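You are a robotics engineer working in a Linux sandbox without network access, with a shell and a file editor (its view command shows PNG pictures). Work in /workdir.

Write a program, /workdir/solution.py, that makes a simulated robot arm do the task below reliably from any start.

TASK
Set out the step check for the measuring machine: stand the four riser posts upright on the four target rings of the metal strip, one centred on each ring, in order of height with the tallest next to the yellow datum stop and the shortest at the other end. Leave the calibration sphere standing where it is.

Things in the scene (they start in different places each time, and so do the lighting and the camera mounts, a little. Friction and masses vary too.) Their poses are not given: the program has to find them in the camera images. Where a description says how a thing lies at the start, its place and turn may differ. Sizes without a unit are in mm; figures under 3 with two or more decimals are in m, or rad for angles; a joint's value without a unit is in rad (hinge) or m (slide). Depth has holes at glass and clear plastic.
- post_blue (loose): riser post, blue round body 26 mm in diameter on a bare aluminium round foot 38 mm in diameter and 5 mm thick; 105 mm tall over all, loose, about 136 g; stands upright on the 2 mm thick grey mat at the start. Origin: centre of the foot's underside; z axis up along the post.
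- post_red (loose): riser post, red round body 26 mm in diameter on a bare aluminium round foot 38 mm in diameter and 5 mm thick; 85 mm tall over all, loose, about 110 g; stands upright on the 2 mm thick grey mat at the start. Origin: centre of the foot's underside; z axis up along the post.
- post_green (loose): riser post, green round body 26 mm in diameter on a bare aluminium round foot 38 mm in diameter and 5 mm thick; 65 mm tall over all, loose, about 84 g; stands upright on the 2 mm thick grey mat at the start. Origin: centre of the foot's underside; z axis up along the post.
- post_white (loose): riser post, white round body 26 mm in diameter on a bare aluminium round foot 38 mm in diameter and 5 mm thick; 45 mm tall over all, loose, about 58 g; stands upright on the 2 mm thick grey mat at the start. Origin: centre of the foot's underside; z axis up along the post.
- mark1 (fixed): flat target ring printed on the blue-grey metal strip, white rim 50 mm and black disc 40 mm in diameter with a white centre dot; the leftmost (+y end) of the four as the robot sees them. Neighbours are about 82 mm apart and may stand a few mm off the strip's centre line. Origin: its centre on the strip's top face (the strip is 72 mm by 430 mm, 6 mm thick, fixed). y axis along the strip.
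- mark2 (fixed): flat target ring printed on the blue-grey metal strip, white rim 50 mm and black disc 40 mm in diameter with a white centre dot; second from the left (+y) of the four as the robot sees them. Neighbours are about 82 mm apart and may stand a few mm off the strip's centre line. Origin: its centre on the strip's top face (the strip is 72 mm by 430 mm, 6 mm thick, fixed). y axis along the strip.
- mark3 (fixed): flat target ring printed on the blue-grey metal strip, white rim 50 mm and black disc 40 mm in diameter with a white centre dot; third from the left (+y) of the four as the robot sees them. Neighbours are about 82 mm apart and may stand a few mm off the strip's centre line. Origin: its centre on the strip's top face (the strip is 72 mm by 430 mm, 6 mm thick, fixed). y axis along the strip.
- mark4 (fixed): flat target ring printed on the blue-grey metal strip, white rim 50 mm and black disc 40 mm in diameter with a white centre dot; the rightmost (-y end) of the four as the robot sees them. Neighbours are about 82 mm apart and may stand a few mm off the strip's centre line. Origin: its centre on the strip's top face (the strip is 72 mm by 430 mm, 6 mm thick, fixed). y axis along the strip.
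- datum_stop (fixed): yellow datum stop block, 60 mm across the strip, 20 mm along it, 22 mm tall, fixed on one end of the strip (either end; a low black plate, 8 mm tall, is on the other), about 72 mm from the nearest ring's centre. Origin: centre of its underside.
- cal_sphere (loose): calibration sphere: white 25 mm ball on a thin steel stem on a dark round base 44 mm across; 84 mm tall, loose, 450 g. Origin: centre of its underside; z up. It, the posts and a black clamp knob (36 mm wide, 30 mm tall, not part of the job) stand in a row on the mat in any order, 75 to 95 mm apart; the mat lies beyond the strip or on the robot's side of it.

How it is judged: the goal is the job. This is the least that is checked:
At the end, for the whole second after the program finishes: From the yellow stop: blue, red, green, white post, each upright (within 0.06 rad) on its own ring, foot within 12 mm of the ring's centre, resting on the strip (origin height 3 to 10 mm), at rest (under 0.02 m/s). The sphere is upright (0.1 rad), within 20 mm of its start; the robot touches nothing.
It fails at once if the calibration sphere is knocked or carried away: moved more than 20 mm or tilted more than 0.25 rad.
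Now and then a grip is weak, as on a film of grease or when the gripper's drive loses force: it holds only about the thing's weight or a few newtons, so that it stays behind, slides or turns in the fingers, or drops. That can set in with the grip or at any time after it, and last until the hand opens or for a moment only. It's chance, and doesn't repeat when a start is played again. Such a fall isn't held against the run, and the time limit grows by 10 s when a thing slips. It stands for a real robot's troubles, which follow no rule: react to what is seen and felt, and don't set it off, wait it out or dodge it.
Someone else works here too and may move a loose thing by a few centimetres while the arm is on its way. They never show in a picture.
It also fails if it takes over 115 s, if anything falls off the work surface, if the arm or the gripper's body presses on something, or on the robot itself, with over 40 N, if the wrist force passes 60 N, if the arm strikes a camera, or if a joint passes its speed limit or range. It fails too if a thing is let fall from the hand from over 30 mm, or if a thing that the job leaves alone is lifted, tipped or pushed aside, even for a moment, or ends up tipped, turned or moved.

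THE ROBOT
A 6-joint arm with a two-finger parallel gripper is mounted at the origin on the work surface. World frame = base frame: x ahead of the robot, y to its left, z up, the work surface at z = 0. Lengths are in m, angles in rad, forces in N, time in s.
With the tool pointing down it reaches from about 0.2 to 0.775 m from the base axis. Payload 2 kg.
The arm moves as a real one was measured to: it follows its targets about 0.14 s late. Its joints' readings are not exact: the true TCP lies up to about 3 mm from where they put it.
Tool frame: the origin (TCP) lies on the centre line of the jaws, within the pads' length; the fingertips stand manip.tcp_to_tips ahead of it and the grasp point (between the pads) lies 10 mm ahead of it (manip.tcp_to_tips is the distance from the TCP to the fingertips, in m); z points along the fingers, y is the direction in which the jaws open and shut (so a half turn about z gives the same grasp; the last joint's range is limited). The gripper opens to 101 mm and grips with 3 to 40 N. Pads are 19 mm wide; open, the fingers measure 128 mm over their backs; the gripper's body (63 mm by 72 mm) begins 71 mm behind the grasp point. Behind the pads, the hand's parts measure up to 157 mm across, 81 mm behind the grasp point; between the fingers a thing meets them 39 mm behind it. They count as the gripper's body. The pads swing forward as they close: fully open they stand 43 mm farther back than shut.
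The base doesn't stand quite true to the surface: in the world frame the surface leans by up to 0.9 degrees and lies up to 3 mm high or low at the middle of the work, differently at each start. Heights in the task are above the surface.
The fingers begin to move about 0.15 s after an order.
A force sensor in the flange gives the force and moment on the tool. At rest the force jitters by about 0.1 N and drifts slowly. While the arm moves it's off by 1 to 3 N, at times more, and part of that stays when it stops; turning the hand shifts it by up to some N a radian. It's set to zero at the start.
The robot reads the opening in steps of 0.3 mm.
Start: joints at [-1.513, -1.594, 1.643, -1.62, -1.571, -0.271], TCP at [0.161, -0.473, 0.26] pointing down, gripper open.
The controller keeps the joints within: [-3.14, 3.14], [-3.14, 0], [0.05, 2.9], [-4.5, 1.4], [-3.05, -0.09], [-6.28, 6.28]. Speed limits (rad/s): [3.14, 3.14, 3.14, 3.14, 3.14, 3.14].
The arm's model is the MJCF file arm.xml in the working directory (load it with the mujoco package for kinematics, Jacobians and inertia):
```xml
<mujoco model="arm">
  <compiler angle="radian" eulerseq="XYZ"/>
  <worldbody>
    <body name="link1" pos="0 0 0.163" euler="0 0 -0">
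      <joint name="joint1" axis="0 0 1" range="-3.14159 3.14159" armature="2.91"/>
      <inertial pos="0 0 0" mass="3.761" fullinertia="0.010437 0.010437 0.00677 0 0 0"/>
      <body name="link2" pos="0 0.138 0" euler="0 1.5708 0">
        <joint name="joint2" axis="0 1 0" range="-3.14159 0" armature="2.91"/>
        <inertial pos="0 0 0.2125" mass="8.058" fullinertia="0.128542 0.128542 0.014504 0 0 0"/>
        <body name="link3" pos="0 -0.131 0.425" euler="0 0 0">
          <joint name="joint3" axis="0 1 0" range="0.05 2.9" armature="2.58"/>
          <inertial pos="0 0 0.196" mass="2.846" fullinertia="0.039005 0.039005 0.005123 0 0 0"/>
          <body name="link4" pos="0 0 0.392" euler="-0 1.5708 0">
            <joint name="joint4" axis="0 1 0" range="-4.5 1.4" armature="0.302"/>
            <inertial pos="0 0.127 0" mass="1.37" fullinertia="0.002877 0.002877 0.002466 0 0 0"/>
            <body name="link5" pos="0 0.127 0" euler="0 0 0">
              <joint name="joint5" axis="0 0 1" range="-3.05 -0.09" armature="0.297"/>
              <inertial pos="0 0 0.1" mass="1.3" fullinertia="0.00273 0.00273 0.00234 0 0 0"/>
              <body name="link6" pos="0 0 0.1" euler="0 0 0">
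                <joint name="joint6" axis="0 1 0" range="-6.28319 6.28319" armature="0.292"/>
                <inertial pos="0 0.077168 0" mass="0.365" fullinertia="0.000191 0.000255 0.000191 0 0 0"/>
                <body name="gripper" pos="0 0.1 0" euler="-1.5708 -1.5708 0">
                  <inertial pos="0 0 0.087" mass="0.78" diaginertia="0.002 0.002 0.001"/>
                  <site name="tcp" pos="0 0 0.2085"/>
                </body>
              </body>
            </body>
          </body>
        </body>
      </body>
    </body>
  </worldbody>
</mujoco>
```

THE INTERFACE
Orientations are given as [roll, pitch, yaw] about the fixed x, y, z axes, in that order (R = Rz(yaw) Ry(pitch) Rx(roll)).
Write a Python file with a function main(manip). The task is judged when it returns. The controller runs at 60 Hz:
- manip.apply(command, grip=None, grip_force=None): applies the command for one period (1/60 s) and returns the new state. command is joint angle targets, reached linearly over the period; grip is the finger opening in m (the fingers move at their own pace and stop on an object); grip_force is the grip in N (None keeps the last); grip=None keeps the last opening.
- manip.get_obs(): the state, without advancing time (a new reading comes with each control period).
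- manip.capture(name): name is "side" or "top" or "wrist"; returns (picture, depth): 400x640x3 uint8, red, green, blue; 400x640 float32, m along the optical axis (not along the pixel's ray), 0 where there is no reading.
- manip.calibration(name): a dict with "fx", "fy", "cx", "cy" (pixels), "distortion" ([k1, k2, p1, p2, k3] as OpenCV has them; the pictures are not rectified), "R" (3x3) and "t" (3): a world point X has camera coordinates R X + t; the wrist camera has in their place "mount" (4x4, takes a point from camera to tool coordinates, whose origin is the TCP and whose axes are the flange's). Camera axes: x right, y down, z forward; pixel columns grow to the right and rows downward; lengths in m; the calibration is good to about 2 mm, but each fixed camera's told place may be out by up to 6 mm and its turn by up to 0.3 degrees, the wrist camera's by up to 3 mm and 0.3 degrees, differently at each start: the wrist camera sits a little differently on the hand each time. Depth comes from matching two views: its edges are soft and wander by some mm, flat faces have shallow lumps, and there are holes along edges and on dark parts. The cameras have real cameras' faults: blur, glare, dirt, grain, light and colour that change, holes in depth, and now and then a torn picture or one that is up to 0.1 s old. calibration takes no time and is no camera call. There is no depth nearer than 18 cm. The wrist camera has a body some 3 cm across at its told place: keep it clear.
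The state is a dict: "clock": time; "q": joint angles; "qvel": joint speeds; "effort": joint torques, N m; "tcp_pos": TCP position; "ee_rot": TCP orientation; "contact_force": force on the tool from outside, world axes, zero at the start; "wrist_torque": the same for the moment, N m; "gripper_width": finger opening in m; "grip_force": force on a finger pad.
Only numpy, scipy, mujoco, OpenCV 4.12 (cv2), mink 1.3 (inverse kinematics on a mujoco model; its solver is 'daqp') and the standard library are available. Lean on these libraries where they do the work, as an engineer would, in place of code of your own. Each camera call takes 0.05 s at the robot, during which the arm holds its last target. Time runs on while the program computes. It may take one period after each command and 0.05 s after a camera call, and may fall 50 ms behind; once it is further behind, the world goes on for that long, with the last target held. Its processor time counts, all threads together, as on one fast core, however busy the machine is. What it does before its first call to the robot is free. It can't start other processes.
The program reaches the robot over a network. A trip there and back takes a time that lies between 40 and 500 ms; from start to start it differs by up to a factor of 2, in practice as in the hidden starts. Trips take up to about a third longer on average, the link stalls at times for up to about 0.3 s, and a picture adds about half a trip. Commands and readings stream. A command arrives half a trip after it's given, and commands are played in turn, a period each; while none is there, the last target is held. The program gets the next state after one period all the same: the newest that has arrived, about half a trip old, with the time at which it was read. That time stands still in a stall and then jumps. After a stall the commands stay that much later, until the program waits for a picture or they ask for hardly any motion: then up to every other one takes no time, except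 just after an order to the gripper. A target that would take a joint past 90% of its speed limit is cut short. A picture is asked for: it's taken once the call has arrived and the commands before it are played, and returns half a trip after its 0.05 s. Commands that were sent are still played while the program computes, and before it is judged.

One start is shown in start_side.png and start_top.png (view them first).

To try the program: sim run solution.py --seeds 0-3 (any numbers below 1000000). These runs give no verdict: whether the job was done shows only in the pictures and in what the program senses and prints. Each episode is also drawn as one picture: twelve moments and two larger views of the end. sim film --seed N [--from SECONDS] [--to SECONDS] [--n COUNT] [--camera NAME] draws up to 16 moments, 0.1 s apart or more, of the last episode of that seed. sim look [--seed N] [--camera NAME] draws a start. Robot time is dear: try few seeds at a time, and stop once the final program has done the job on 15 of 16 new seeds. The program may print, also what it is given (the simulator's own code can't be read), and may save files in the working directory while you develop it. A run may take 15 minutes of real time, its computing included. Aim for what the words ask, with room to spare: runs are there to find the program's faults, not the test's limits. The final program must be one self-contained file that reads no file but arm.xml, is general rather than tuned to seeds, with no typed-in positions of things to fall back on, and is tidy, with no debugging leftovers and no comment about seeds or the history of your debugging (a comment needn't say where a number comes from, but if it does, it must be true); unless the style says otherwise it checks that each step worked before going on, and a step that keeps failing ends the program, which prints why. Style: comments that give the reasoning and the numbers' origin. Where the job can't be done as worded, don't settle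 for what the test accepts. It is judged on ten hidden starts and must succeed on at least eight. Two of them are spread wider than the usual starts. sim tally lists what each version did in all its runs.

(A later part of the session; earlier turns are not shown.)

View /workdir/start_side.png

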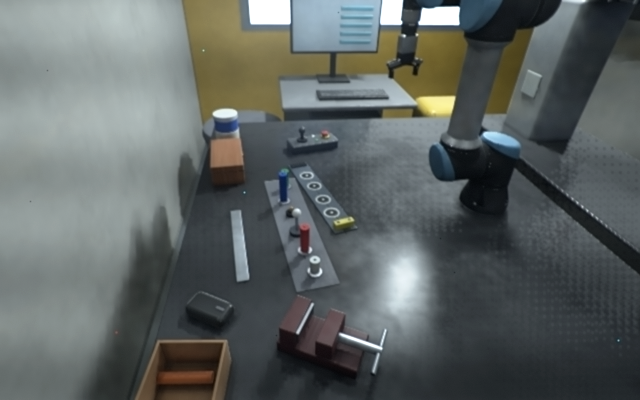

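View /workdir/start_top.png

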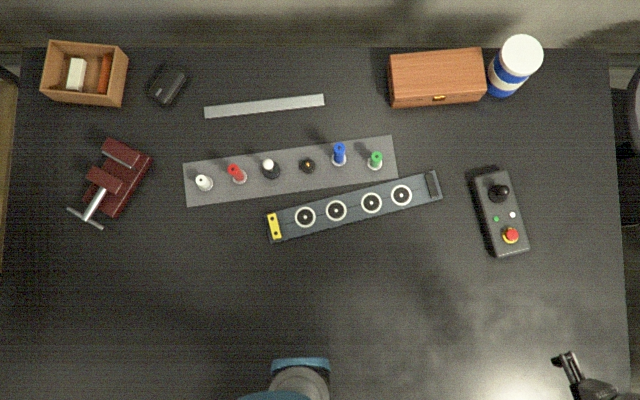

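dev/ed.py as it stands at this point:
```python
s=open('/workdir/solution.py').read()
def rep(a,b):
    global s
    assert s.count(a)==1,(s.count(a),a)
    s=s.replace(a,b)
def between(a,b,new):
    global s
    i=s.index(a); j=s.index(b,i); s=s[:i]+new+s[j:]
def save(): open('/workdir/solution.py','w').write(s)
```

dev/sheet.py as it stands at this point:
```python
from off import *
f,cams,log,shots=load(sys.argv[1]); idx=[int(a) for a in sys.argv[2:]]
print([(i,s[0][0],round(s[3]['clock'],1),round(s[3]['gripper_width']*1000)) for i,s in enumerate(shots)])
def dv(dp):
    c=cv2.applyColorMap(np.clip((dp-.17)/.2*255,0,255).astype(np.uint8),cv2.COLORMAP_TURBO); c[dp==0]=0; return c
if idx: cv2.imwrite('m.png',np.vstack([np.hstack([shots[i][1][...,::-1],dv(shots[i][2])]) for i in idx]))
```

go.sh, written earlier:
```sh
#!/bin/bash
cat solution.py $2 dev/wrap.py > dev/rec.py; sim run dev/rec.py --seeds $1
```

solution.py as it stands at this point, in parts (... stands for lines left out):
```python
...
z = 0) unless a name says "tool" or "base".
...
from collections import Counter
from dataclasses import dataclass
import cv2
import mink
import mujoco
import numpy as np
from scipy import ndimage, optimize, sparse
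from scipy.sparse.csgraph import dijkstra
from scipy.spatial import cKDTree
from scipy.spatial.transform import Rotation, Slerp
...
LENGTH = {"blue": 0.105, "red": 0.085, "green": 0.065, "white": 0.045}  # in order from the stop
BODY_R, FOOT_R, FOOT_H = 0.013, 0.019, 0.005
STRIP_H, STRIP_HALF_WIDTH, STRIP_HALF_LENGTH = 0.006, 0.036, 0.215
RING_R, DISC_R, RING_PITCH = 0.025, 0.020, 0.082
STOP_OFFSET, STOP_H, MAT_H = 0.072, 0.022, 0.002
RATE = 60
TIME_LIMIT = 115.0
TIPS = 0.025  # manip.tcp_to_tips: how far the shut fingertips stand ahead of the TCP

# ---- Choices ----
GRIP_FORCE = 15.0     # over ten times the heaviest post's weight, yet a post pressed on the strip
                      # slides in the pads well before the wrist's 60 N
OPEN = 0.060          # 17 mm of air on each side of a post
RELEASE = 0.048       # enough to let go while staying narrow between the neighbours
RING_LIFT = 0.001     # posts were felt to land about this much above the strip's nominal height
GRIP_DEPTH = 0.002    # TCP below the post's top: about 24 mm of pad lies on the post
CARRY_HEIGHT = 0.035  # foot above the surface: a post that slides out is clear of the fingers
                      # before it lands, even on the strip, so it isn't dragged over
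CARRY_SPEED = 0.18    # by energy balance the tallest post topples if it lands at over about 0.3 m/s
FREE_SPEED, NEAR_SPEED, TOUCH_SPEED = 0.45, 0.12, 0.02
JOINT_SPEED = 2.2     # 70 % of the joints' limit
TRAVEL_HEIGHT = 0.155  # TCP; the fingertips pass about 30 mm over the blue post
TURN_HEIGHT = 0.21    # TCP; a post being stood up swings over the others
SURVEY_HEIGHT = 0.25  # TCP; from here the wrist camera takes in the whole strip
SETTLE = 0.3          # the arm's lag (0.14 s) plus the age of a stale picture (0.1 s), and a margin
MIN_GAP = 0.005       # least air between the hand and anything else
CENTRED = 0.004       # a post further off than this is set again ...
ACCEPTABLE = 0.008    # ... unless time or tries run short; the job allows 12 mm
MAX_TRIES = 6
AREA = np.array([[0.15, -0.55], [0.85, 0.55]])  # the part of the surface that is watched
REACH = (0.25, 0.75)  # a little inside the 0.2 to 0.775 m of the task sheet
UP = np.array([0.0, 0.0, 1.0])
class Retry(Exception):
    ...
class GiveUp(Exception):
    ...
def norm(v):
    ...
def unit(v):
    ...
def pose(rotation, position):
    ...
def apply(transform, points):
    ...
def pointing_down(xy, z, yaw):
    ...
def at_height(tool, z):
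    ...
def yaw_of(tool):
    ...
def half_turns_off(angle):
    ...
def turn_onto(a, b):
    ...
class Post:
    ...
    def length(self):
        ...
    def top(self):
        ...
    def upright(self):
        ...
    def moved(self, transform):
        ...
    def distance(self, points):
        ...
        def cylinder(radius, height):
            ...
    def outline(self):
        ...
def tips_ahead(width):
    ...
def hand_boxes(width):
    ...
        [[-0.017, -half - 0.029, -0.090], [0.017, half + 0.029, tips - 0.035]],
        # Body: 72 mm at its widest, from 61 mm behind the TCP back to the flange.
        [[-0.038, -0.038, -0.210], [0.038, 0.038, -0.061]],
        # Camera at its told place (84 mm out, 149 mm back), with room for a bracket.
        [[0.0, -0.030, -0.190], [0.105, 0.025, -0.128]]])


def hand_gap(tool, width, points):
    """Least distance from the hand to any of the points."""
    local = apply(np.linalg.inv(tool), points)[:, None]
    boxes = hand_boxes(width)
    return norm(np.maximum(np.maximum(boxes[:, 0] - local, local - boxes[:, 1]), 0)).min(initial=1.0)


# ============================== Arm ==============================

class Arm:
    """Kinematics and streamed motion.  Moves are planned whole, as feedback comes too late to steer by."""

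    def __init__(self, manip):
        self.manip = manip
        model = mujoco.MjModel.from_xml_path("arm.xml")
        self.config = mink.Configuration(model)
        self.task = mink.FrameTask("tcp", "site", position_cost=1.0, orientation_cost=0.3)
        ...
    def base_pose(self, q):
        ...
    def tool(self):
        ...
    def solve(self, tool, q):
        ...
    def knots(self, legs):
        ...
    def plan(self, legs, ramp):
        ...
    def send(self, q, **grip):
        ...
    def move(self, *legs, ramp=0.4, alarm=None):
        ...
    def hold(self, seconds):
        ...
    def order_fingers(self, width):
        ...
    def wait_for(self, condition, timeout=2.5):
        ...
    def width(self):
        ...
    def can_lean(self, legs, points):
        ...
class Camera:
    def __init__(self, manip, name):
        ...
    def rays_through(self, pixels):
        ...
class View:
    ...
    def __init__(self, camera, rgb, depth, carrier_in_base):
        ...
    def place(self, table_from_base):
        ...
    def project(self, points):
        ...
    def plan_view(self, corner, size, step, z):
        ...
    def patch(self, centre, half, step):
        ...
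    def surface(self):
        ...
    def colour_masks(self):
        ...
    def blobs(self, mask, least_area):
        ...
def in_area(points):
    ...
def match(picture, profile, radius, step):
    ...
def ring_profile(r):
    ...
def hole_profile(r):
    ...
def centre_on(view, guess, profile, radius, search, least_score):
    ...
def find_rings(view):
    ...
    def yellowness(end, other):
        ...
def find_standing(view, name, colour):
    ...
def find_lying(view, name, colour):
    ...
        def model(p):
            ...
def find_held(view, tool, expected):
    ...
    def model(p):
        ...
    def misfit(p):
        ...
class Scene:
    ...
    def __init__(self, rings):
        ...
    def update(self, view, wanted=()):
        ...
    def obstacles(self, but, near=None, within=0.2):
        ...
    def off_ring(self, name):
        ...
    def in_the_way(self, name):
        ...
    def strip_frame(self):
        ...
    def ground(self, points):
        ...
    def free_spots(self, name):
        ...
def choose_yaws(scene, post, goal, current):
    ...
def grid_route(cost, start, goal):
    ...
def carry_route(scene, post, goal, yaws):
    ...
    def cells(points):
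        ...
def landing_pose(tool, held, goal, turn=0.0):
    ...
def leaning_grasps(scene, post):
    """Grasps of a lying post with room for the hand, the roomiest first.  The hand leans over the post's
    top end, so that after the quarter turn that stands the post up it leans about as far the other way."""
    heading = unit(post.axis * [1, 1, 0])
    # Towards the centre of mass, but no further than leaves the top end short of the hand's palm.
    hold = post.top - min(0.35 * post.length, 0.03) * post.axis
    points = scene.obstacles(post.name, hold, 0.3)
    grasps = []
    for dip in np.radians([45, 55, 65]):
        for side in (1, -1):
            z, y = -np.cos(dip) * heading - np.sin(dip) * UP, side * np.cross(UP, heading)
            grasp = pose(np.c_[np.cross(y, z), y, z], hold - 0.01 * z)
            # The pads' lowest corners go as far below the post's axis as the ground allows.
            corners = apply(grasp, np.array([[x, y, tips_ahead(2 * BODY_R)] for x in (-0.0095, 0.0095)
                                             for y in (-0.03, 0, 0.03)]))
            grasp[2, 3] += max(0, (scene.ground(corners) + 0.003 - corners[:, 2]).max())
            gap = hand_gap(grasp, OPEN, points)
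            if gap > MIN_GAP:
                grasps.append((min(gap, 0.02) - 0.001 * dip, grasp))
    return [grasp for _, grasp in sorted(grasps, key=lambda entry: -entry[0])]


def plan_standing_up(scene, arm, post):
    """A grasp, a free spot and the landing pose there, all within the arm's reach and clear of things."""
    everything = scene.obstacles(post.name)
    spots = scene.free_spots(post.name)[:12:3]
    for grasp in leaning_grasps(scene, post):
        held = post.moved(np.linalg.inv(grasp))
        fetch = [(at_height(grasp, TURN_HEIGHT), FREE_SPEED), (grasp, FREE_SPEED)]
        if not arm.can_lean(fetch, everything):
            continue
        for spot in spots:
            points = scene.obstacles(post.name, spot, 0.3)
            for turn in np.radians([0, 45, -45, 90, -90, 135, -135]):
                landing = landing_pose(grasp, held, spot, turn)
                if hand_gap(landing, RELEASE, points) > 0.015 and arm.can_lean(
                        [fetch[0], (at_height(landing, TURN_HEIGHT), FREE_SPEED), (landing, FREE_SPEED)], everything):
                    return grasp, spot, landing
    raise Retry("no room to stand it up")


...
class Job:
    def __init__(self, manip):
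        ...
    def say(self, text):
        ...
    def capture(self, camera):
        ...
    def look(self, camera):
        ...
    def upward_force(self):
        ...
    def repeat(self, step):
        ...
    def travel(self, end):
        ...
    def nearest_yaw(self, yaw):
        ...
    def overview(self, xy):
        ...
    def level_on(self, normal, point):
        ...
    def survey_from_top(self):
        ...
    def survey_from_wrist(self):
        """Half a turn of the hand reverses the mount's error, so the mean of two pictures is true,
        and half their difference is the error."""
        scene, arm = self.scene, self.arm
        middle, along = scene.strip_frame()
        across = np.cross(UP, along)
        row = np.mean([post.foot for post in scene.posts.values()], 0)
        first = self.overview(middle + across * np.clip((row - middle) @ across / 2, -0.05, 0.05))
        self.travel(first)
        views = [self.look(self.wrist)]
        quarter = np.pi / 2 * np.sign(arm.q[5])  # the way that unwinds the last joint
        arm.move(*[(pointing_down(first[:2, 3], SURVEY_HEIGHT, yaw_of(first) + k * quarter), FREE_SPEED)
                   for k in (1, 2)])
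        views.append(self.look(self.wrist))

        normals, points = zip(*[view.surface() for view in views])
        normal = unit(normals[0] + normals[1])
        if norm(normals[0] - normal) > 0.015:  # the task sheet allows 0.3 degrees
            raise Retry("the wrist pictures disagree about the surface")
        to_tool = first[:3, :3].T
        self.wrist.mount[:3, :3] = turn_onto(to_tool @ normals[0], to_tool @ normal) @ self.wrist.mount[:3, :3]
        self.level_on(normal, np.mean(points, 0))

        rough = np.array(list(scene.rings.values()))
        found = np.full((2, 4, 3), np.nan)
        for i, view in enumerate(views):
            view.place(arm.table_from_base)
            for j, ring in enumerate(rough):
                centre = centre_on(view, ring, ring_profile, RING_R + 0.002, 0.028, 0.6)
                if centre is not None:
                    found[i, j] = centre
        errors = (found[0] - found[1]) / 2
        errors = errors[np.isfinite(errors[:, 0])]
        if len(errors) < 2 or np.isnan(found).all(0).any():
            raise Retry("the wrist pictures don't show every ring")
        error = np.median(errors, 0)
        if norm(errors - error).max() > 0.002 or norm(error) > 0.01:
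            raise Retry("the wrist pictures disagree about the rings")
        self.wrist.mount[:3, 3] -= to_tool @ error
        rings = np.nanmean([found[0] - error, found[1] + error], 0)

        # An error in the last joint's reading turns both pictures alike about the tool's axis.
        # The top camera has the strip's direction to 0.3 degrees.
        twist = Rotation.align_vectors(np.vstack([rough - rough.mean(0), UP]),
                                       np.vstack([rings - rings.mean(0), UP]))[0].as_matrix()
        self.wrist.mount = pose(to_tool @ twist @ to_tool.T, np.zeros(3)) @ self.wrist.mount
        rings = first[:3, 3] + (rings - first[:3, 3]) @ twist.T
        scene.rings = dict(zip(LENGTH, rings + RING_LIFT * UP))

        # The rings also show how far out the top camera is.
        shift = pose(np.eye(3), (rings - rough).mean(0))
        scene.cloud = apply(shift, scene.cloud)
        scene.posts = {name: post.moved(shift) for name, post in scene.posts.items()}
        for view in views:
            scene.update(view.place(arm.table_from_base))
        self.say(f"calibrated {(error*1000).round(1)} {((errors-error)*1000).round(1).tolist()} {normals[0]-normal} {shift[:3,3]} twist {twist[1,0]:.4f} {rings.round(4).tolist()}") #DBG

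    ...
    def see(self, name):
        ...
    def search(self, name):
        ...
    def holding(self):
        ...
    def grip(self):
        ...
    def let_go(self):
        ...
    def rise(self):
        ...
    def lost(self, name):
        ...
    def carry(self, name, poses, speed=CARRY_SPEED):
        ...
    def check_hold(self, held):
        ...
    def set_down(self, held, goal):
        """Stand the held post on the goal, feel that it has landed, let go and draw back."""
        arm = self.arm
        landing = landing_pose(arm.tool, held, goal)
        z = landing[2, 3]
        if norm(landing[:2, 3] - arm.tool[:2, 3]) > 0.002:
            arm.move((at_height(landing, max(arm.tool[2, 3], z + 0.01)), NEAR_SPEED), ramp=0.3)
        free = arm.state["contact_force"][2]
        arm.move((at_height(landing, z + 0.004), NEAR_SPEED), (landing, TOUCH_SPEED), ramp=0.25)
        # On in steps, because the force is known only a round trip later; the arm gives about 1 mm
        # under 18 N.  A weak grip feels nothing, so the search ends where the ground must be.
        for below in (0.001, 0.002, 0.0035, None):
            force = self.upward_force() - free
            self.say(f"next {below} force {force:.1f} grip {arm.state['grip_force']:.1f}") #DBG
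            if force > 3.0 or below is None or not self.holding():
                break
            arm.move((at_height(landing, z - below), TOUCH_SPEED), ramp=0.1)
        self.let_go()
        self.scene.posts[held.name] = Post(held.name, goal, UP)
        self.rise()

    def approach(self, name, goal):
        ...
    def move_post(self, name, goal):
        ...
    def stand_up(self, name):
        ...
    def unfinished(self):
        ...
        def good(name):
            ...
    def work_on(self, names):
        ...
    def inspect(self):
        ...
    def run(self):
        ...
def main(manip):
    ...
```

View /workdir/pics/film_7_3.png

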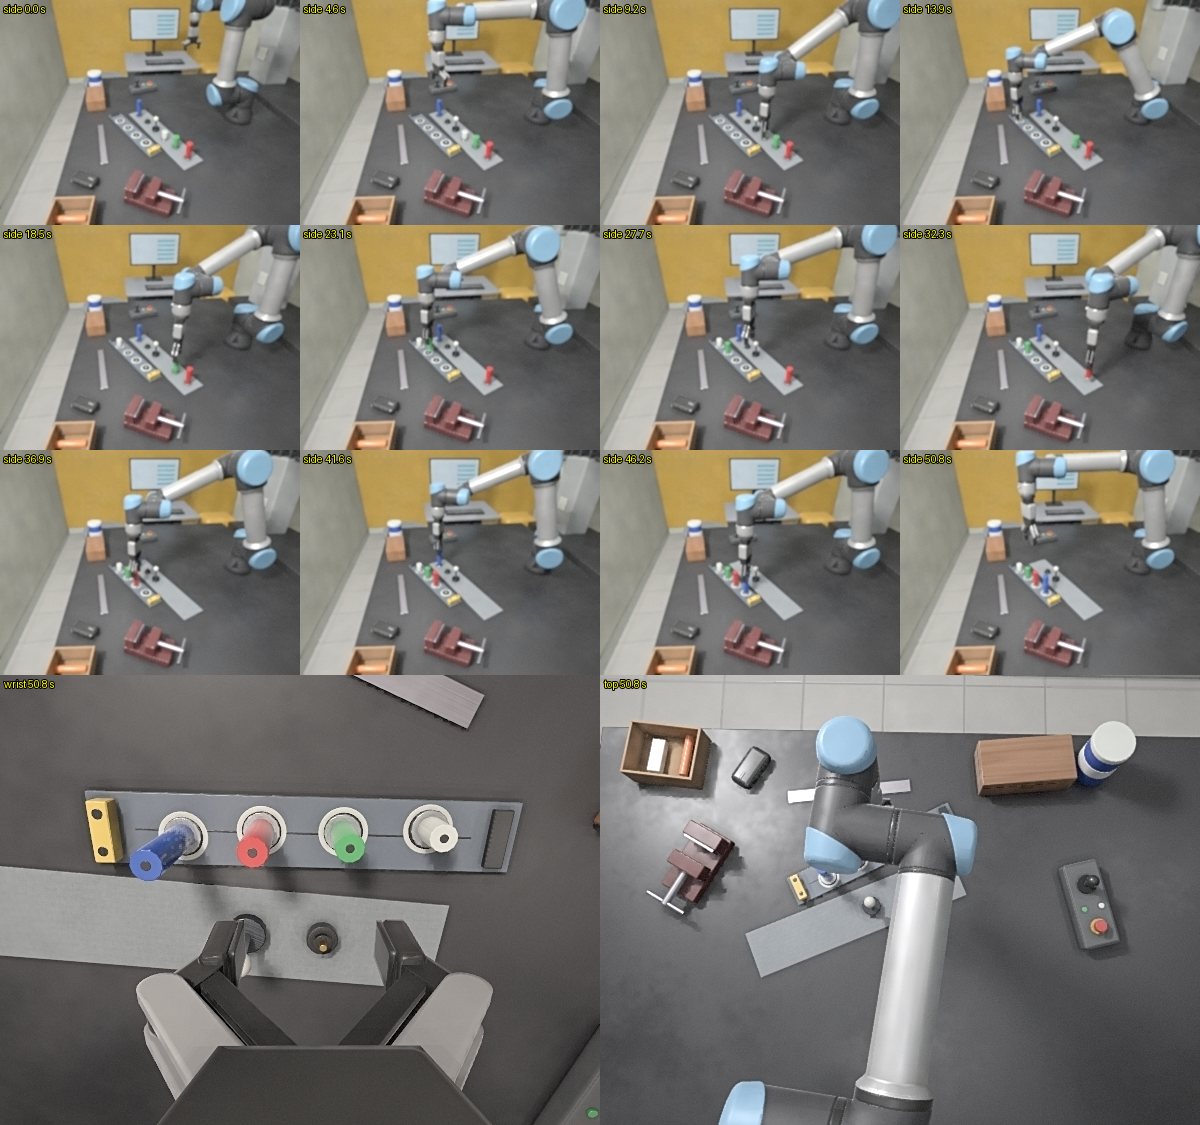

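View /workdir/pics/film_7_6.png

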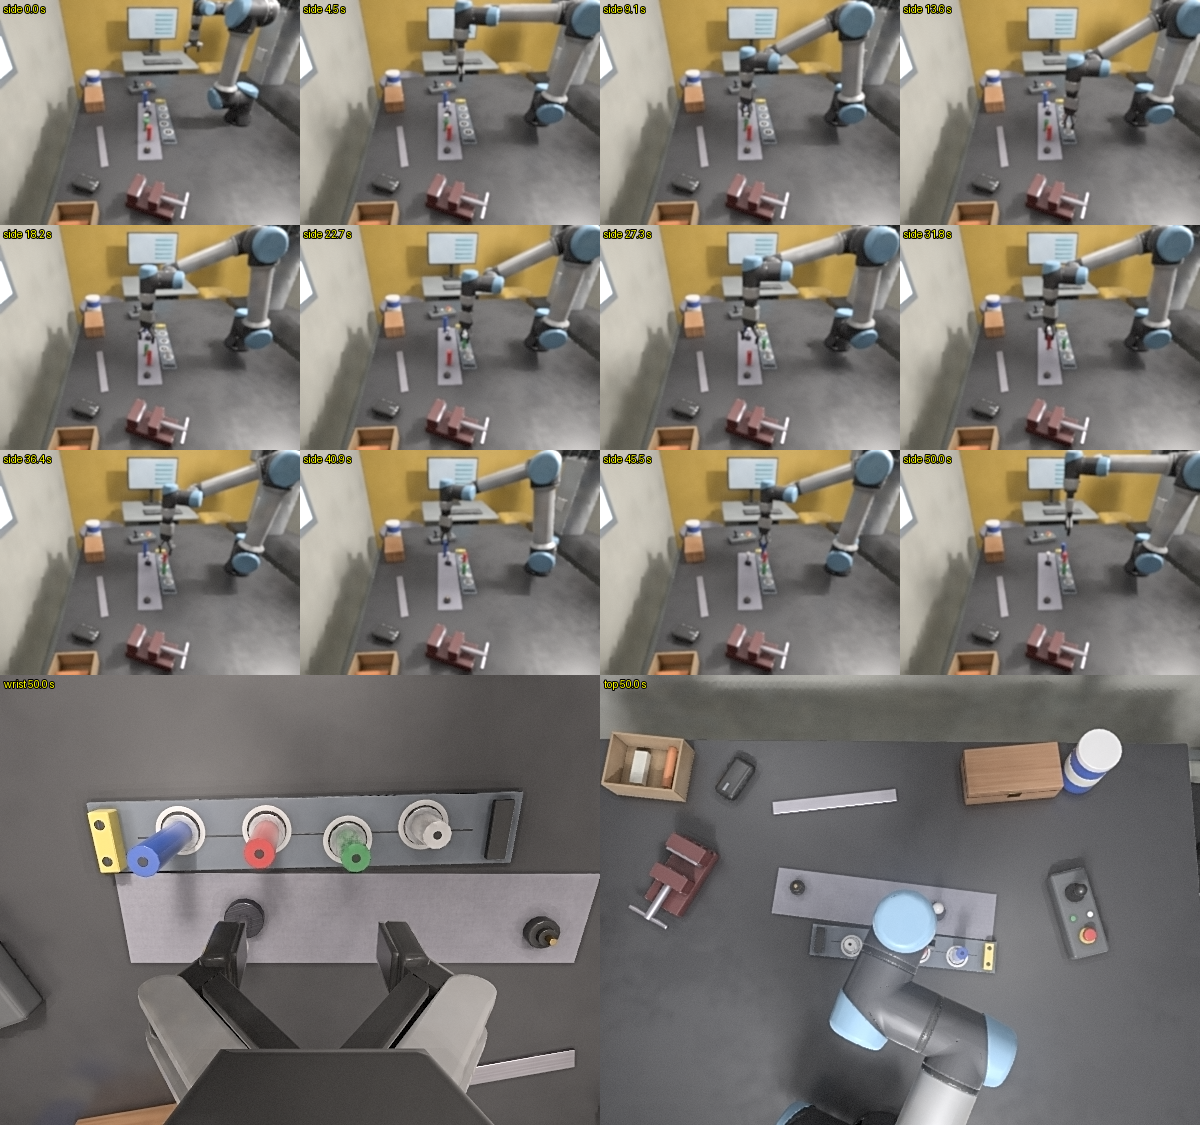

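```bash
cd /workdir; python3 - <<'EOF'
import sys; sys.path.insert(0,'dev')
from ed import *
rep("rings + RING_LIFT * UP","rings")
rep("RING_LIFT = 0.001     # posts were felt to land about this much above the strip's nominal height\n","")
rep("(0.001, 0.002, 0.0035, None)","(0.001, 0.002, 0.003, 0.0045, None)")
rep("""        # An error in the last joint's reading turns both pictures alike about the tool's axis.
        # The top camera has the strip's direction to 0.3 degrees.""","""        # A twist about the tool's axis (about 0.03 rad was measured) turns both pictures alike, so it
        # takes the top camera, which has the strip's direction to 0.3 degrees, to show it.""")
save()
EOF
cat > dev/h_topple.py <<'EOF'

class TestJob(Job):
    """lays a post down before the job starts"""
    def run(self):
        self.repeat(self.survey_from_top); self.repeat(self.survey_from_wrist); self.arm.order_fingers(OPEN)
        sc,arm=self.scene,self.arm
        rng=np.random.default_rng(int(sc.rings['blue'][0]*1e4))
        name=WHO[int(sc.rings['blue'][0]*1e4)%len(WHO)]
        spot=sc.free_spots(name)
        spot=spot[cKDTree(sc.obstacles(name)[:,:2]).query(spot[:,:2])[0]>.12][0]
        post,yaws=self.approach(name,spot); route=carry_route(sc,post,spot,yaws)
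        grasp=pointing_down(post.foot,post.top[2]-GRIP_DEPTH,yaws[0]); arm.move((grasp,NEAR_SPEED)); self.grip()
        held=post.moved(np.linalg.inv(grasp)); self.carry(name,route)
        t=at_height(arm.tool,.2); R=Rotation.from_rotvec(rng.uniform(-1,1)*UP).as_matrix()@t[:3,:3]@Rotation.from_rotvec([0,(.95 if name in('white','green') else .6)*rng.choice([-1,1]),0]).as_matrix()
        L=pose(R,spot+.018*UP-R@held.foot)
        arm.move((t,.3),(at_height(L,.2),.3),(L,.2)); arm.hold(.3); self.let_go(); arm.hold(.5); self.rise()
        sc.posts[name]=Post(name,spot,UP); self.say(f'toppled {name} at {spot}')
        self.search(name); print(sc.posts[name])
        while self.unfinished():
            self.work_on(self.unfinished())
            if sc.off_ring(name)<.004: break
EOF
(cat dev/h_topple.py; echo "WHO=['white']") > dev/h.py; dev/go.sh 7 dev/h.py; (cat dev/h_topple.py; echo "WHO=['green']") > dev/h.py; dev/go.sh 8 dev/h.py
```

```text
seed 7: ran (41.91 s, 0.45 s of it while the program computed)
  peaks (forces smoothed over 0.04 s; joint_speed as a share of its limit): {'wrist_N': 4.5, 'joint_speed': 0.69}
  printed:
      5.0 s  calibrated [-0.5  1.   0. ] [[-0.3, 0.0, 0.0], [0.0, -0.0, 0.0], [0.0, 0.3, 0.0], [0.0, 0.0, 0.0]] [ 4.34736596e-03  1.67206574e-03 -2.53844567e-05] [ 2.27417784e-03  7.25461204e-04 -5.03069808e-17] twist -0.0280 [[0.6317, 0.1008, 0.006], [0.6357, 0.0201, 0.006], [0.6455, -0.0604, 0.006], [0.6397, -0.1431, 0.006]]
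      6.4 s  saw white [0.4059 0.138  0.0019] moved [1.7 2.5 2. ]
      7.6 s  saw white [0.4058 0.1382 0.0018] moved [-0.1  0.2 -0.1]
     14.1 s  toppled white at [0.36  0.18  0.001]
    Post(name='white', foot=array([0.3735204 , 0.16964223, 0.02118232]), axis=array([ 0.75113485, -0.64093055, -0.158128  ]))
     16.9 s  lying [0.3735 0.1694 0.0208] [ 0.744 -0.65  -0.154]
     25.3 s  next 0.001 force 1.2 grip 16.1
     25.9 s  next 0.002 force 5.1 grip 16.4
     27.3 s  white stood up again
     30.1 s  saw white [0.3612 0.1795 0.0021] moved [ 1.2 -0.5  1.1]
     31.3 s  saw white [0.3611 0.1792 0.0018] moved [-0.  -0.4 -0.2]
     33.6 s  held [-0.2  0.   0.1] [-0.011  0.     0.   ] F 13.7
     33.6 s  level 0.035 n 26 yaws [-86. -86.]
     37.0 s  held [-0.4  0.   0. ] [ 0.005 -0.     0.   ] F 13.7
     38.1 s  next 0.001 force -0.3 grip 13.7
     38.7 s  next 0.002 force 4.9 grip 14.1
     40.5 s  white set, 0.5 mm off its ring's centre
    saved d89c6552
seed 7 drawn, picture: /workdir/pics/film_8_7.png
1 run
seed 8: ran (12.34 s, 0.07 s of it while the program computed)
  peaks (forces smoothed over 0.04 s; joint_speed as a share of its limit): {'wrist_N': 2.29, 'joint_speed': 0.7}
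  printed:
      5.1 s  calibrated [-1.5  1.5  0. ] [[0.0, 0.0, 0.0], [0.0, 0.0, 0.0], [0.0, 0.0, 0.0], [0.0, -0.0, 0.0]] [ 1.68272929e-03  4.02583361e-03 -9.06794697e-06] [7.65019747e-04 2.75033680e-03 3.29597460e-17] twist -0.0256 [[0.423, 0.2352, 0.006], [0.43, 0.158, 0.006], [0.4489, 0.076, 0.006], [0.4542, -0.0077, 0.006]]
      6.3 s  saw green [0.5668 0.0626 0.0013] moved [ 0.3 -0.8 -0.4]
      7.4 s  saw green [0.5669 0.0626 0.0011] moved [ 0.1  0.  -0.2]
    STOPPED [ 0.31 -0.14  0.2 ] is out of reach
    saved 0eda47aa
seed 8 drawn, picture: /workdir/pics/film_9_8.png
1 run
```

```bash
cd /workdir; sim film --seed 7 --from 16 --to 28 --n 12; python3 dev/sheet.py d89c6552 6 7 8 9
```

View /workdir/m.png

```text
picture: /workdir/pics/part_0_7.png
[(0, 't', 0.4, 101), (1, 'w', 2.7, 101), (2, 'w', 5.0, 101), (3, 'w', 6.4, 60), (4, 'w', 7.6, 60), (5, 'w', 15.2, 60), (6, 'w', 16.4, 60), (7, 'w', 16.9, 60), (8, 'w', 23.7, 25), (9, 'w', 24.1, 25), (10, 'w', 25.3, 25), (11, 'w', 25.9, 25), (12, 'w', 30.1, 60), (13, 'w', 31.3, 60), (14, 'w', 33.6, 25), (15, 'w', 37.0, 25), (16, 'w', 38.1, 25), (17, 'w', 38.7, 25), (18, 'w', 40.5, 60)]
```

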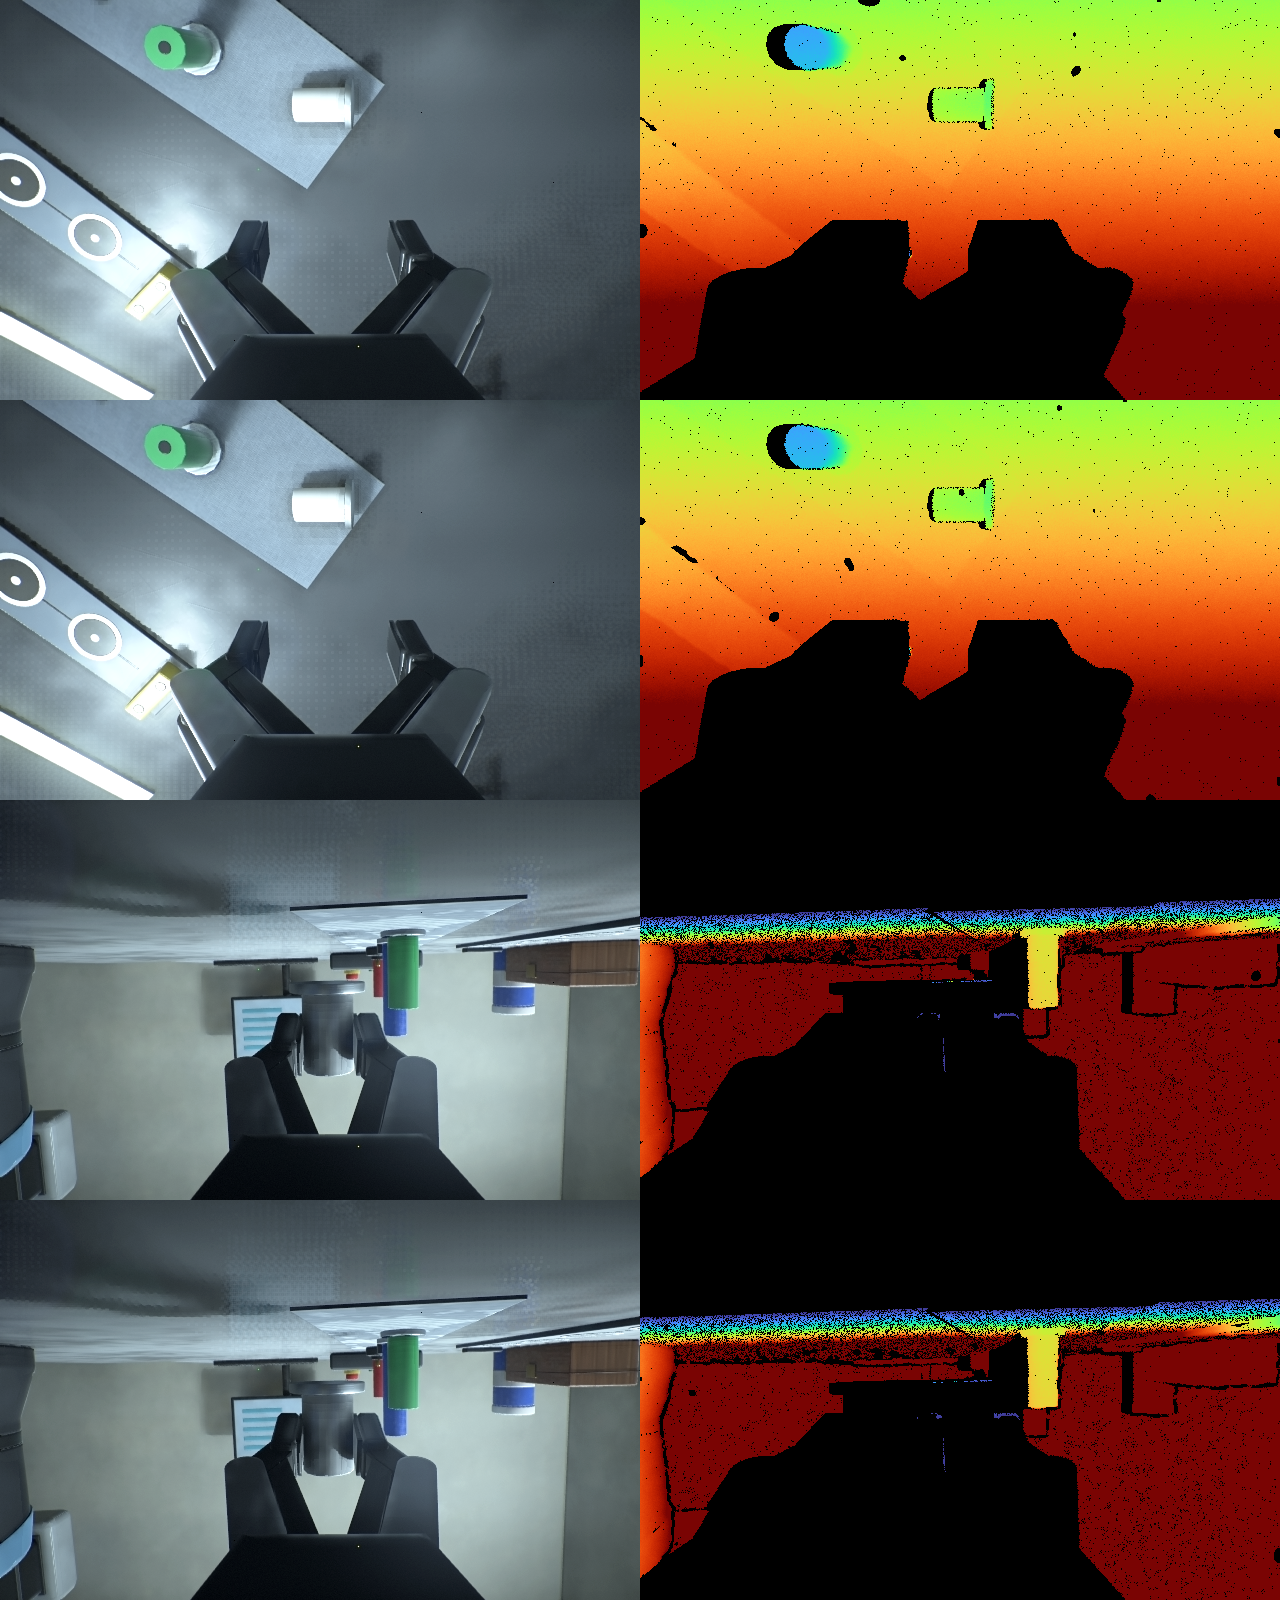

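```bash
cd /workdir; python3 - <<'EOF'
import sys; sys.path.insert(0,'dev')
from ed import *
between("def hand_gap","\n\n# ============================== Arm",'''def hand_gap(tool, width, points):
    """Least distance from the hand to any of the points."""
    local = apply(np.linalg.inv(tool), points)[:, None]
    boxes = hand_boxes(width)
    return norm(np.maximum(np.maximum(boxes[:, 0] - local, local - boxes[:, 1]), 0)).min(initial=1.0)


def leaning_gap(tool, width, points):
    """The same for a leaning hand, whose body or camera may also come near the strip's level."""
    lowest = tool[2, 3] + (hand_boxes(width)[2:] * tool[2, :3]).min(1).sum(1).min()
    return min(hand_gap(tool, width, points), lowest - STRIP_H)
''')
rep("np.radians([45, 55, 65])","np.radians([45, 55, 65, 75])")
rep("""            gap = hand_gap(grasp, OPEN, points)
            if gap > MIN_GAP:
                grasps.append((min(gap, 0.02) - 0.001 * dip, grasp))""","""            gap = leaning_gap(grasp, OPEN, points)
            # A camera that starts on the low side ends on the high side, with the held post in sight.
            if gap > MIN_GAP:
                grasps.append((min(gap, 0.02) - 0.001 * dip + 0.005 * (grasp[2, 0] < 0), grasp))""")
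rep("if hand_gap(landing, RELEASE, points) > 0.015","if leaning_gap(landing, RELEASE, points) > 0.015")
save()
EOF
sed -i 's/spot=spot\[cKDTree(sc.obstacles(name)\[:,:2\]).query(spot\[:,:2\])\[0\]>.12\]\[0\]/spot=spot[(cKDTree(sc.obstacles(name)[:,:2]).query(spot[:,:2])[0]>.11)\&(norm(spot)>.47)][0]/' dev/h_topple.py
(cat dev/h_topple.py; echo "WHO=['blue']") > dev/h.py; dev/go.sh 8 dev/h.py
cat > dev/h_drop.py <<'EOF'

class TestJob(Job):
    """first carry of red and blue: fingers open in mid-carry; first grip of green is askew and shallow"""
    done=set()
    def carry(self,name,poses,speed=CARRY_SPEED):
        arm=self.arm
        if len(poses)>3 and name not in self.done and name in('red','blue','white'):
            self.done.add(name)
            poses=[at_height(p,p[2,3]-.006) for p in poses]
            n=len(arm.plan([(t,speed) for t in poses],.4)); c=[0]; send=arm.send
            def s(q,**k):
                c[0]+=1
                if c[0]==int(n*.6): k=dict(grip=.034)
                if c[0]==int(n*.6)+24: k=dict(grip=0.)
                send(q,**k)
            arm.send=s
            try: Job.carry(self,name,poses,speed)
            finally: arm.send=send
        else: Job.carry(self,name,poses,speed)
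    def grip(self):
        arm=self.arm
        if abs(arm.tool[2,3]-.065)<.005 and 'green' not in self.done:
            self.done.add('green'); t=arm.tool
            arm.move((pose(t[:3,:3]@Rotation.from_rotvec([0,.25,0]).as_matrix(),t[:3,3]+.006*UP),.1)); Job.grip(self); arm.move((at_height(t,t[2,3]+.02),.1))
        else: Job.grip(self)
EOF
dev/go.sh 9 dev/h_drop.py
```

```text
seed 8: stopped at 72.18 s: the program stopped with an error, or used up its computing time (72.18 s, 0.47 s of it while the program computed)
  peaks (forces smoothed over 0.04 s; joint_speed as a share of its limit): {'wrist_N': 9.02, 'joint_speed': 0.69}
  printed:
    Traceback (most recent call last):
      File "/workdir/dev/rec.py", line 1141, in main
        pickle.dump((cal,r.log,r.shots),open(f'data/{tag}.pkl','wb')); print('saved',tag)
        ~~~~~~~~~~~^^^^^^^^^^^^^^^^^^^^^^^^^^^^^^^^^^^^^^^^^^^^^^^^^^
    OSError: [Errno 27] File too large
      5.2 s  calibrated [-1.5  1.5  0. ] [[0.0, 0.0, 0.0], [0.0, 0.0, 0.0], [0.0, 0.0, 0.0], [0.3, -0.0, 0.0]] [ 1.60880941e-03  3.99223406e-03 -8.60703135e-06] [8.24161207e-04 2.79340525e-03 5.20417043e-18] twist -0.0266 [[0.4231, 0.2353, 0.006], [0.43, 0.158, 0.006], [0.4488, 0.076, 0.006], [0.4544, -0.0077, 0.006]]
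      6.8 s  saw blue [ 0.6272 -0.1794  0.0011] moved [ 2.2 -0.9  1.5]
      7.7 s  saw blue [ 0.6271 -0.1793  0.001 ] moved [-0.1  0.1 -0.1]
     14.5 s  toppled blue at [ 0.39  -0.27   0.001]
    Post(name='blue', foot=array([ 0.39194453, -0.27054406,  0.01924995]), axis=array([-0.86520485,  0.49737452, -0.06355442]))
     17.3 s  saw white [ 0.5885 -0.0162  0.0013] moved [ 0.5  0.8 -0.8]
     18.5 s  saw white [ 0.5885 -0.0165  0.0008] moved [ 0.1 -0.4 -0.5]
     20.8 s  held [-0.   0.  -0.4] [0.013 0.    0.   ] F 13.4
     20.8 s  level 0.035 n 10 yaws [142. 142.]
     22.4 s  held [ 0.   0.  -0.5] [0.031 0.    0.   ] F 13.4
     23.5 s  next 0.001 force 0.4 grip 13.4
     24.1 s  next 0.002 force 7.4 grip 14.0
     25.9 s  white set, 0.6 mm off its ring's centre
     27.1 s  saw green [0.5677 0.0635 0.0015] moved [ 0.9  1.3 -0.2]
     28.2 s  saw green [0.5668 0.0627 0.0011] moved [-0.9 -0.9 -0.4]
     30.5 s  held [-0.2  0.   0.2] [0.009 0.    0.   ] F 13.7
     30.5 s  level 0.035 n 8 yaws [142. 142.]
     32.0 s  held [-0.1  0.   0.2] [0.01 0.   0.  ] F 13.7
     33.1 s  next 0.001 force 0.9 grip 13.7
     33.7 s  next 0.002 force 10.3 grip 14.5
     35.4 s  green set, 0.4 mm off its ring's centre
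     37.1 s  saw red [ 0.6363 -0.2697  0.0011] moved [ 0.6 -0.2  0.1]
     38.1 s  saw red [ 0.6364 -0.2696  0.001 ] moved [ 0.   0.  -0.2]
     40.5 s  held [0.  0.  0.1] [-0.  0.  0.] F 14.1
     40.5 s  level 0.035 n 31 yaws [142. 142.]
     44.3 s  held [-0.3  0.   0.1] [0.007 0.    0.   ] F 14.1
     45.4 s  next 0.001 force 0.5 grip 14.1
     46.0 s  next 0.002 force 6.1 grip 14.6
     47.6 s  red set, 0.3 mm off its ring's centre
     50.0 s  lying [ 0.3911 -0.2696  0.0191] [-0.868  0.493 -0.063]
     56.1 s  held [-0.7  0.  -1.5] [ 0.005 -0.     0.028] F 14.8
     57.3 s  next 0.001 force -0.7 grip 14.8
     57.9 s  next 0.002 force -0.8 grip 14.8
     58.5 s  next 0.003 force -0.6 grip 14.8
     59.1 s  next 0.0045 force 7.2 grip 15.1
     60.4 s  blue stood up again
     61.7 s  saw blue [ 3.911e-01 -2.694e-01 -3.000e-04] moved [ 1.1  0.6 -1.3]
     62.7 s  saw blue [ 0.3906 -0.2694 -0.0005] moved [-0.5  0.  -0.2]
     65.0 s  held [-0.4  0.  -0.1] [-0.001  0.     0.   ] F 13.5
     65.0 s  level 0.035 n 35 yaws [60. 60.]
     68.9 s  held [-0.3  0.  -0. ] [-0.001  0.     0.   ] F 13.5
     70.0 s  next 0.001 force 0.2 grip 13.5
     70.6 s  next 0.002 force 3.0 grip 13.7
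     72.2 s  blue set, 0.7 mm off its ring's centre
seed 8 drawn, picture: /workdir/pics/film_10_8.png
1 run
seed 9: stopped at 70.50 s: the program stopped with an error, or used up its computing time (70.5 s, 0.5 s of it while the program computed)
  peaks (forces smoothed over 0.04 s; joint_speed as a share of its limit): {'wrist_N': 9.3, 'joint_speed': 0.7}
  printed:
    Traceback (most recent call last):
      File "/workdir/dev/rec.py", line 1144, in main
        pickle.dump((cal,r.log,r.shots),open(f'data/{tag}.pkl','wb')); print('saved',tag)
        ~~~~~~~~~~~^^^^^^^^^^^^^^^^^^^^^^^^^^^^^^^^^^^^^^^^^^^^^^^^^^
    OSError: [Errno 27] File too large
      5.2 s  calibrated [-1.  -1.4  0. ] [[0.3, -0.1, 0.0], [0.0, -0.1, 0.0], [0.0, 0.1, 0.0], [0.0, 0.1, 0.0]] [-2.21700576e-03  1.12092337e-03  1.75723901e-06] [-6.69134862e-03 -3.07073593e-03 -5.03069808e-17] twist -0.0293 [[0.6923, -0.0178, 0.006], [0.6696, 0.0554, 0.006], [0.6471, 0.1399, 0.006], [0.6187, 0.2132, 0.006]]
      6.7 s  saw white [0.4502 0.2578 0.0021] moved [-1.1  1.6 -0. ]
      7.9 s  saw white [0.45   0.2577 0.0021] moved [-0.3 -0.1  0. ]
     10.2 s  held [0.1 0.  0.1] [0.015 0.    0.   ] F 13.4
     10.2 s  level 0.035 n 12 yaws [-117. -117.]
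     11.6 s  white: it slipped out of the fingers
     14.9 s  saw white [0.5791 0.2422 0.0056] moved [-0.3 -0.2 -0.1]
     16.1 s  saw white [0.579  0.2421 0.0057] moved [-0.1 -0.   0.1]
     18.4 s  held [-0.   0.  -0.1] [0.025 0.    0.   ] F 13.8
     18.4 s  level 0.035 n 3 yaws [-117. -117.]
     19.5 s  held [0. 0. 0.] [ 0.018 -0.     0.   ] F 13.8
     20.7 s  next 0.001 force 1.1 grip 13.8
     21.3 s  next 0.002 force 9.8 grip 14.5
     23.1 s  white set, 0.4 mm off its ring's centre
     24.6 s  saw green [ 0.5547 -0.0688  0.0024] moved [ 0.5 -1.1  0.4]
     25.7 s  saw green [ 0.5544 -0.0687  0.0023] moved [-0.3  0.1 -0.1]
     28.7 s  green: it slipped out of the fingers
     32.2 s  saw green [ 0.5546 -0.068   0.0023] moved [ 0.2 -0.5 -0.4]
     33.3 s  saw green [ 0.5543 -0.068   0.0024] moved [-0.2 -0.   0.1]
     35.6 s  held [0.1 0.  0.4] [ 0.003 -0.     0.   ] F 13.5
     35.6 s  level 0.035 n 15 yaws [-102. -102.]
     37.8 s  held [-0.2  0.   0.3] [ 0.012 -0.     0.   ] F 13.5
     38.9 s  next 0.001 force 2.0 grip 13.6
     39.6 s  next 0.002 force 10.7 grip 14.4
     41.3 s  green set, 0.8 mm off its ring's centre
     42.6 s  saw red [0.4739 0.1723 0.0021] moved [0.5 0.1 0.4]
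     43.6 s  saw red [0.4741 0.1722 0.0022] moved [ 0.2 -0.2  0.1]
     46.0 s  held [-0.3  0.   0. ] [ 0.008 -0.     0.   ] F 13.5
     46.0 s  level 0.035 n 14 yaws [-102. -102.]
     47.5 s  red: it slipped out of the fingers
     51.8 s  lying [0.5994 0.0759 0.019 ] [-0.82  -0.57  -0.054]
     51.8 s  red: no room to stand it up
     56.0 s  lying [0.5991 0.0756 0.0189] [-0.822 -0.567 -0.051]
     56.0 s  red: no room to stand it up
     60.2 s  lying [0.599  0.0758 0.0191] [-0.819 -0.571 -0.055]
     60.2 s  red: no room to stand it up
     64.2 s  lying [0.5997 0.0762 0.0191] [-0.82  -0.569 -0.057]
     64.2 s  red: no room to stand it up
     68.3 s  lying [0.5991 0.0758 0.019 ] [-0.82  -0.57  -0.055]
     68.3 s  red: no room to stand it up
    STOPPED the red post still isn't on its ring after 6 tries
seed 9 drawn, picture: /workdir/pics/film_11_9.png
1 run
```

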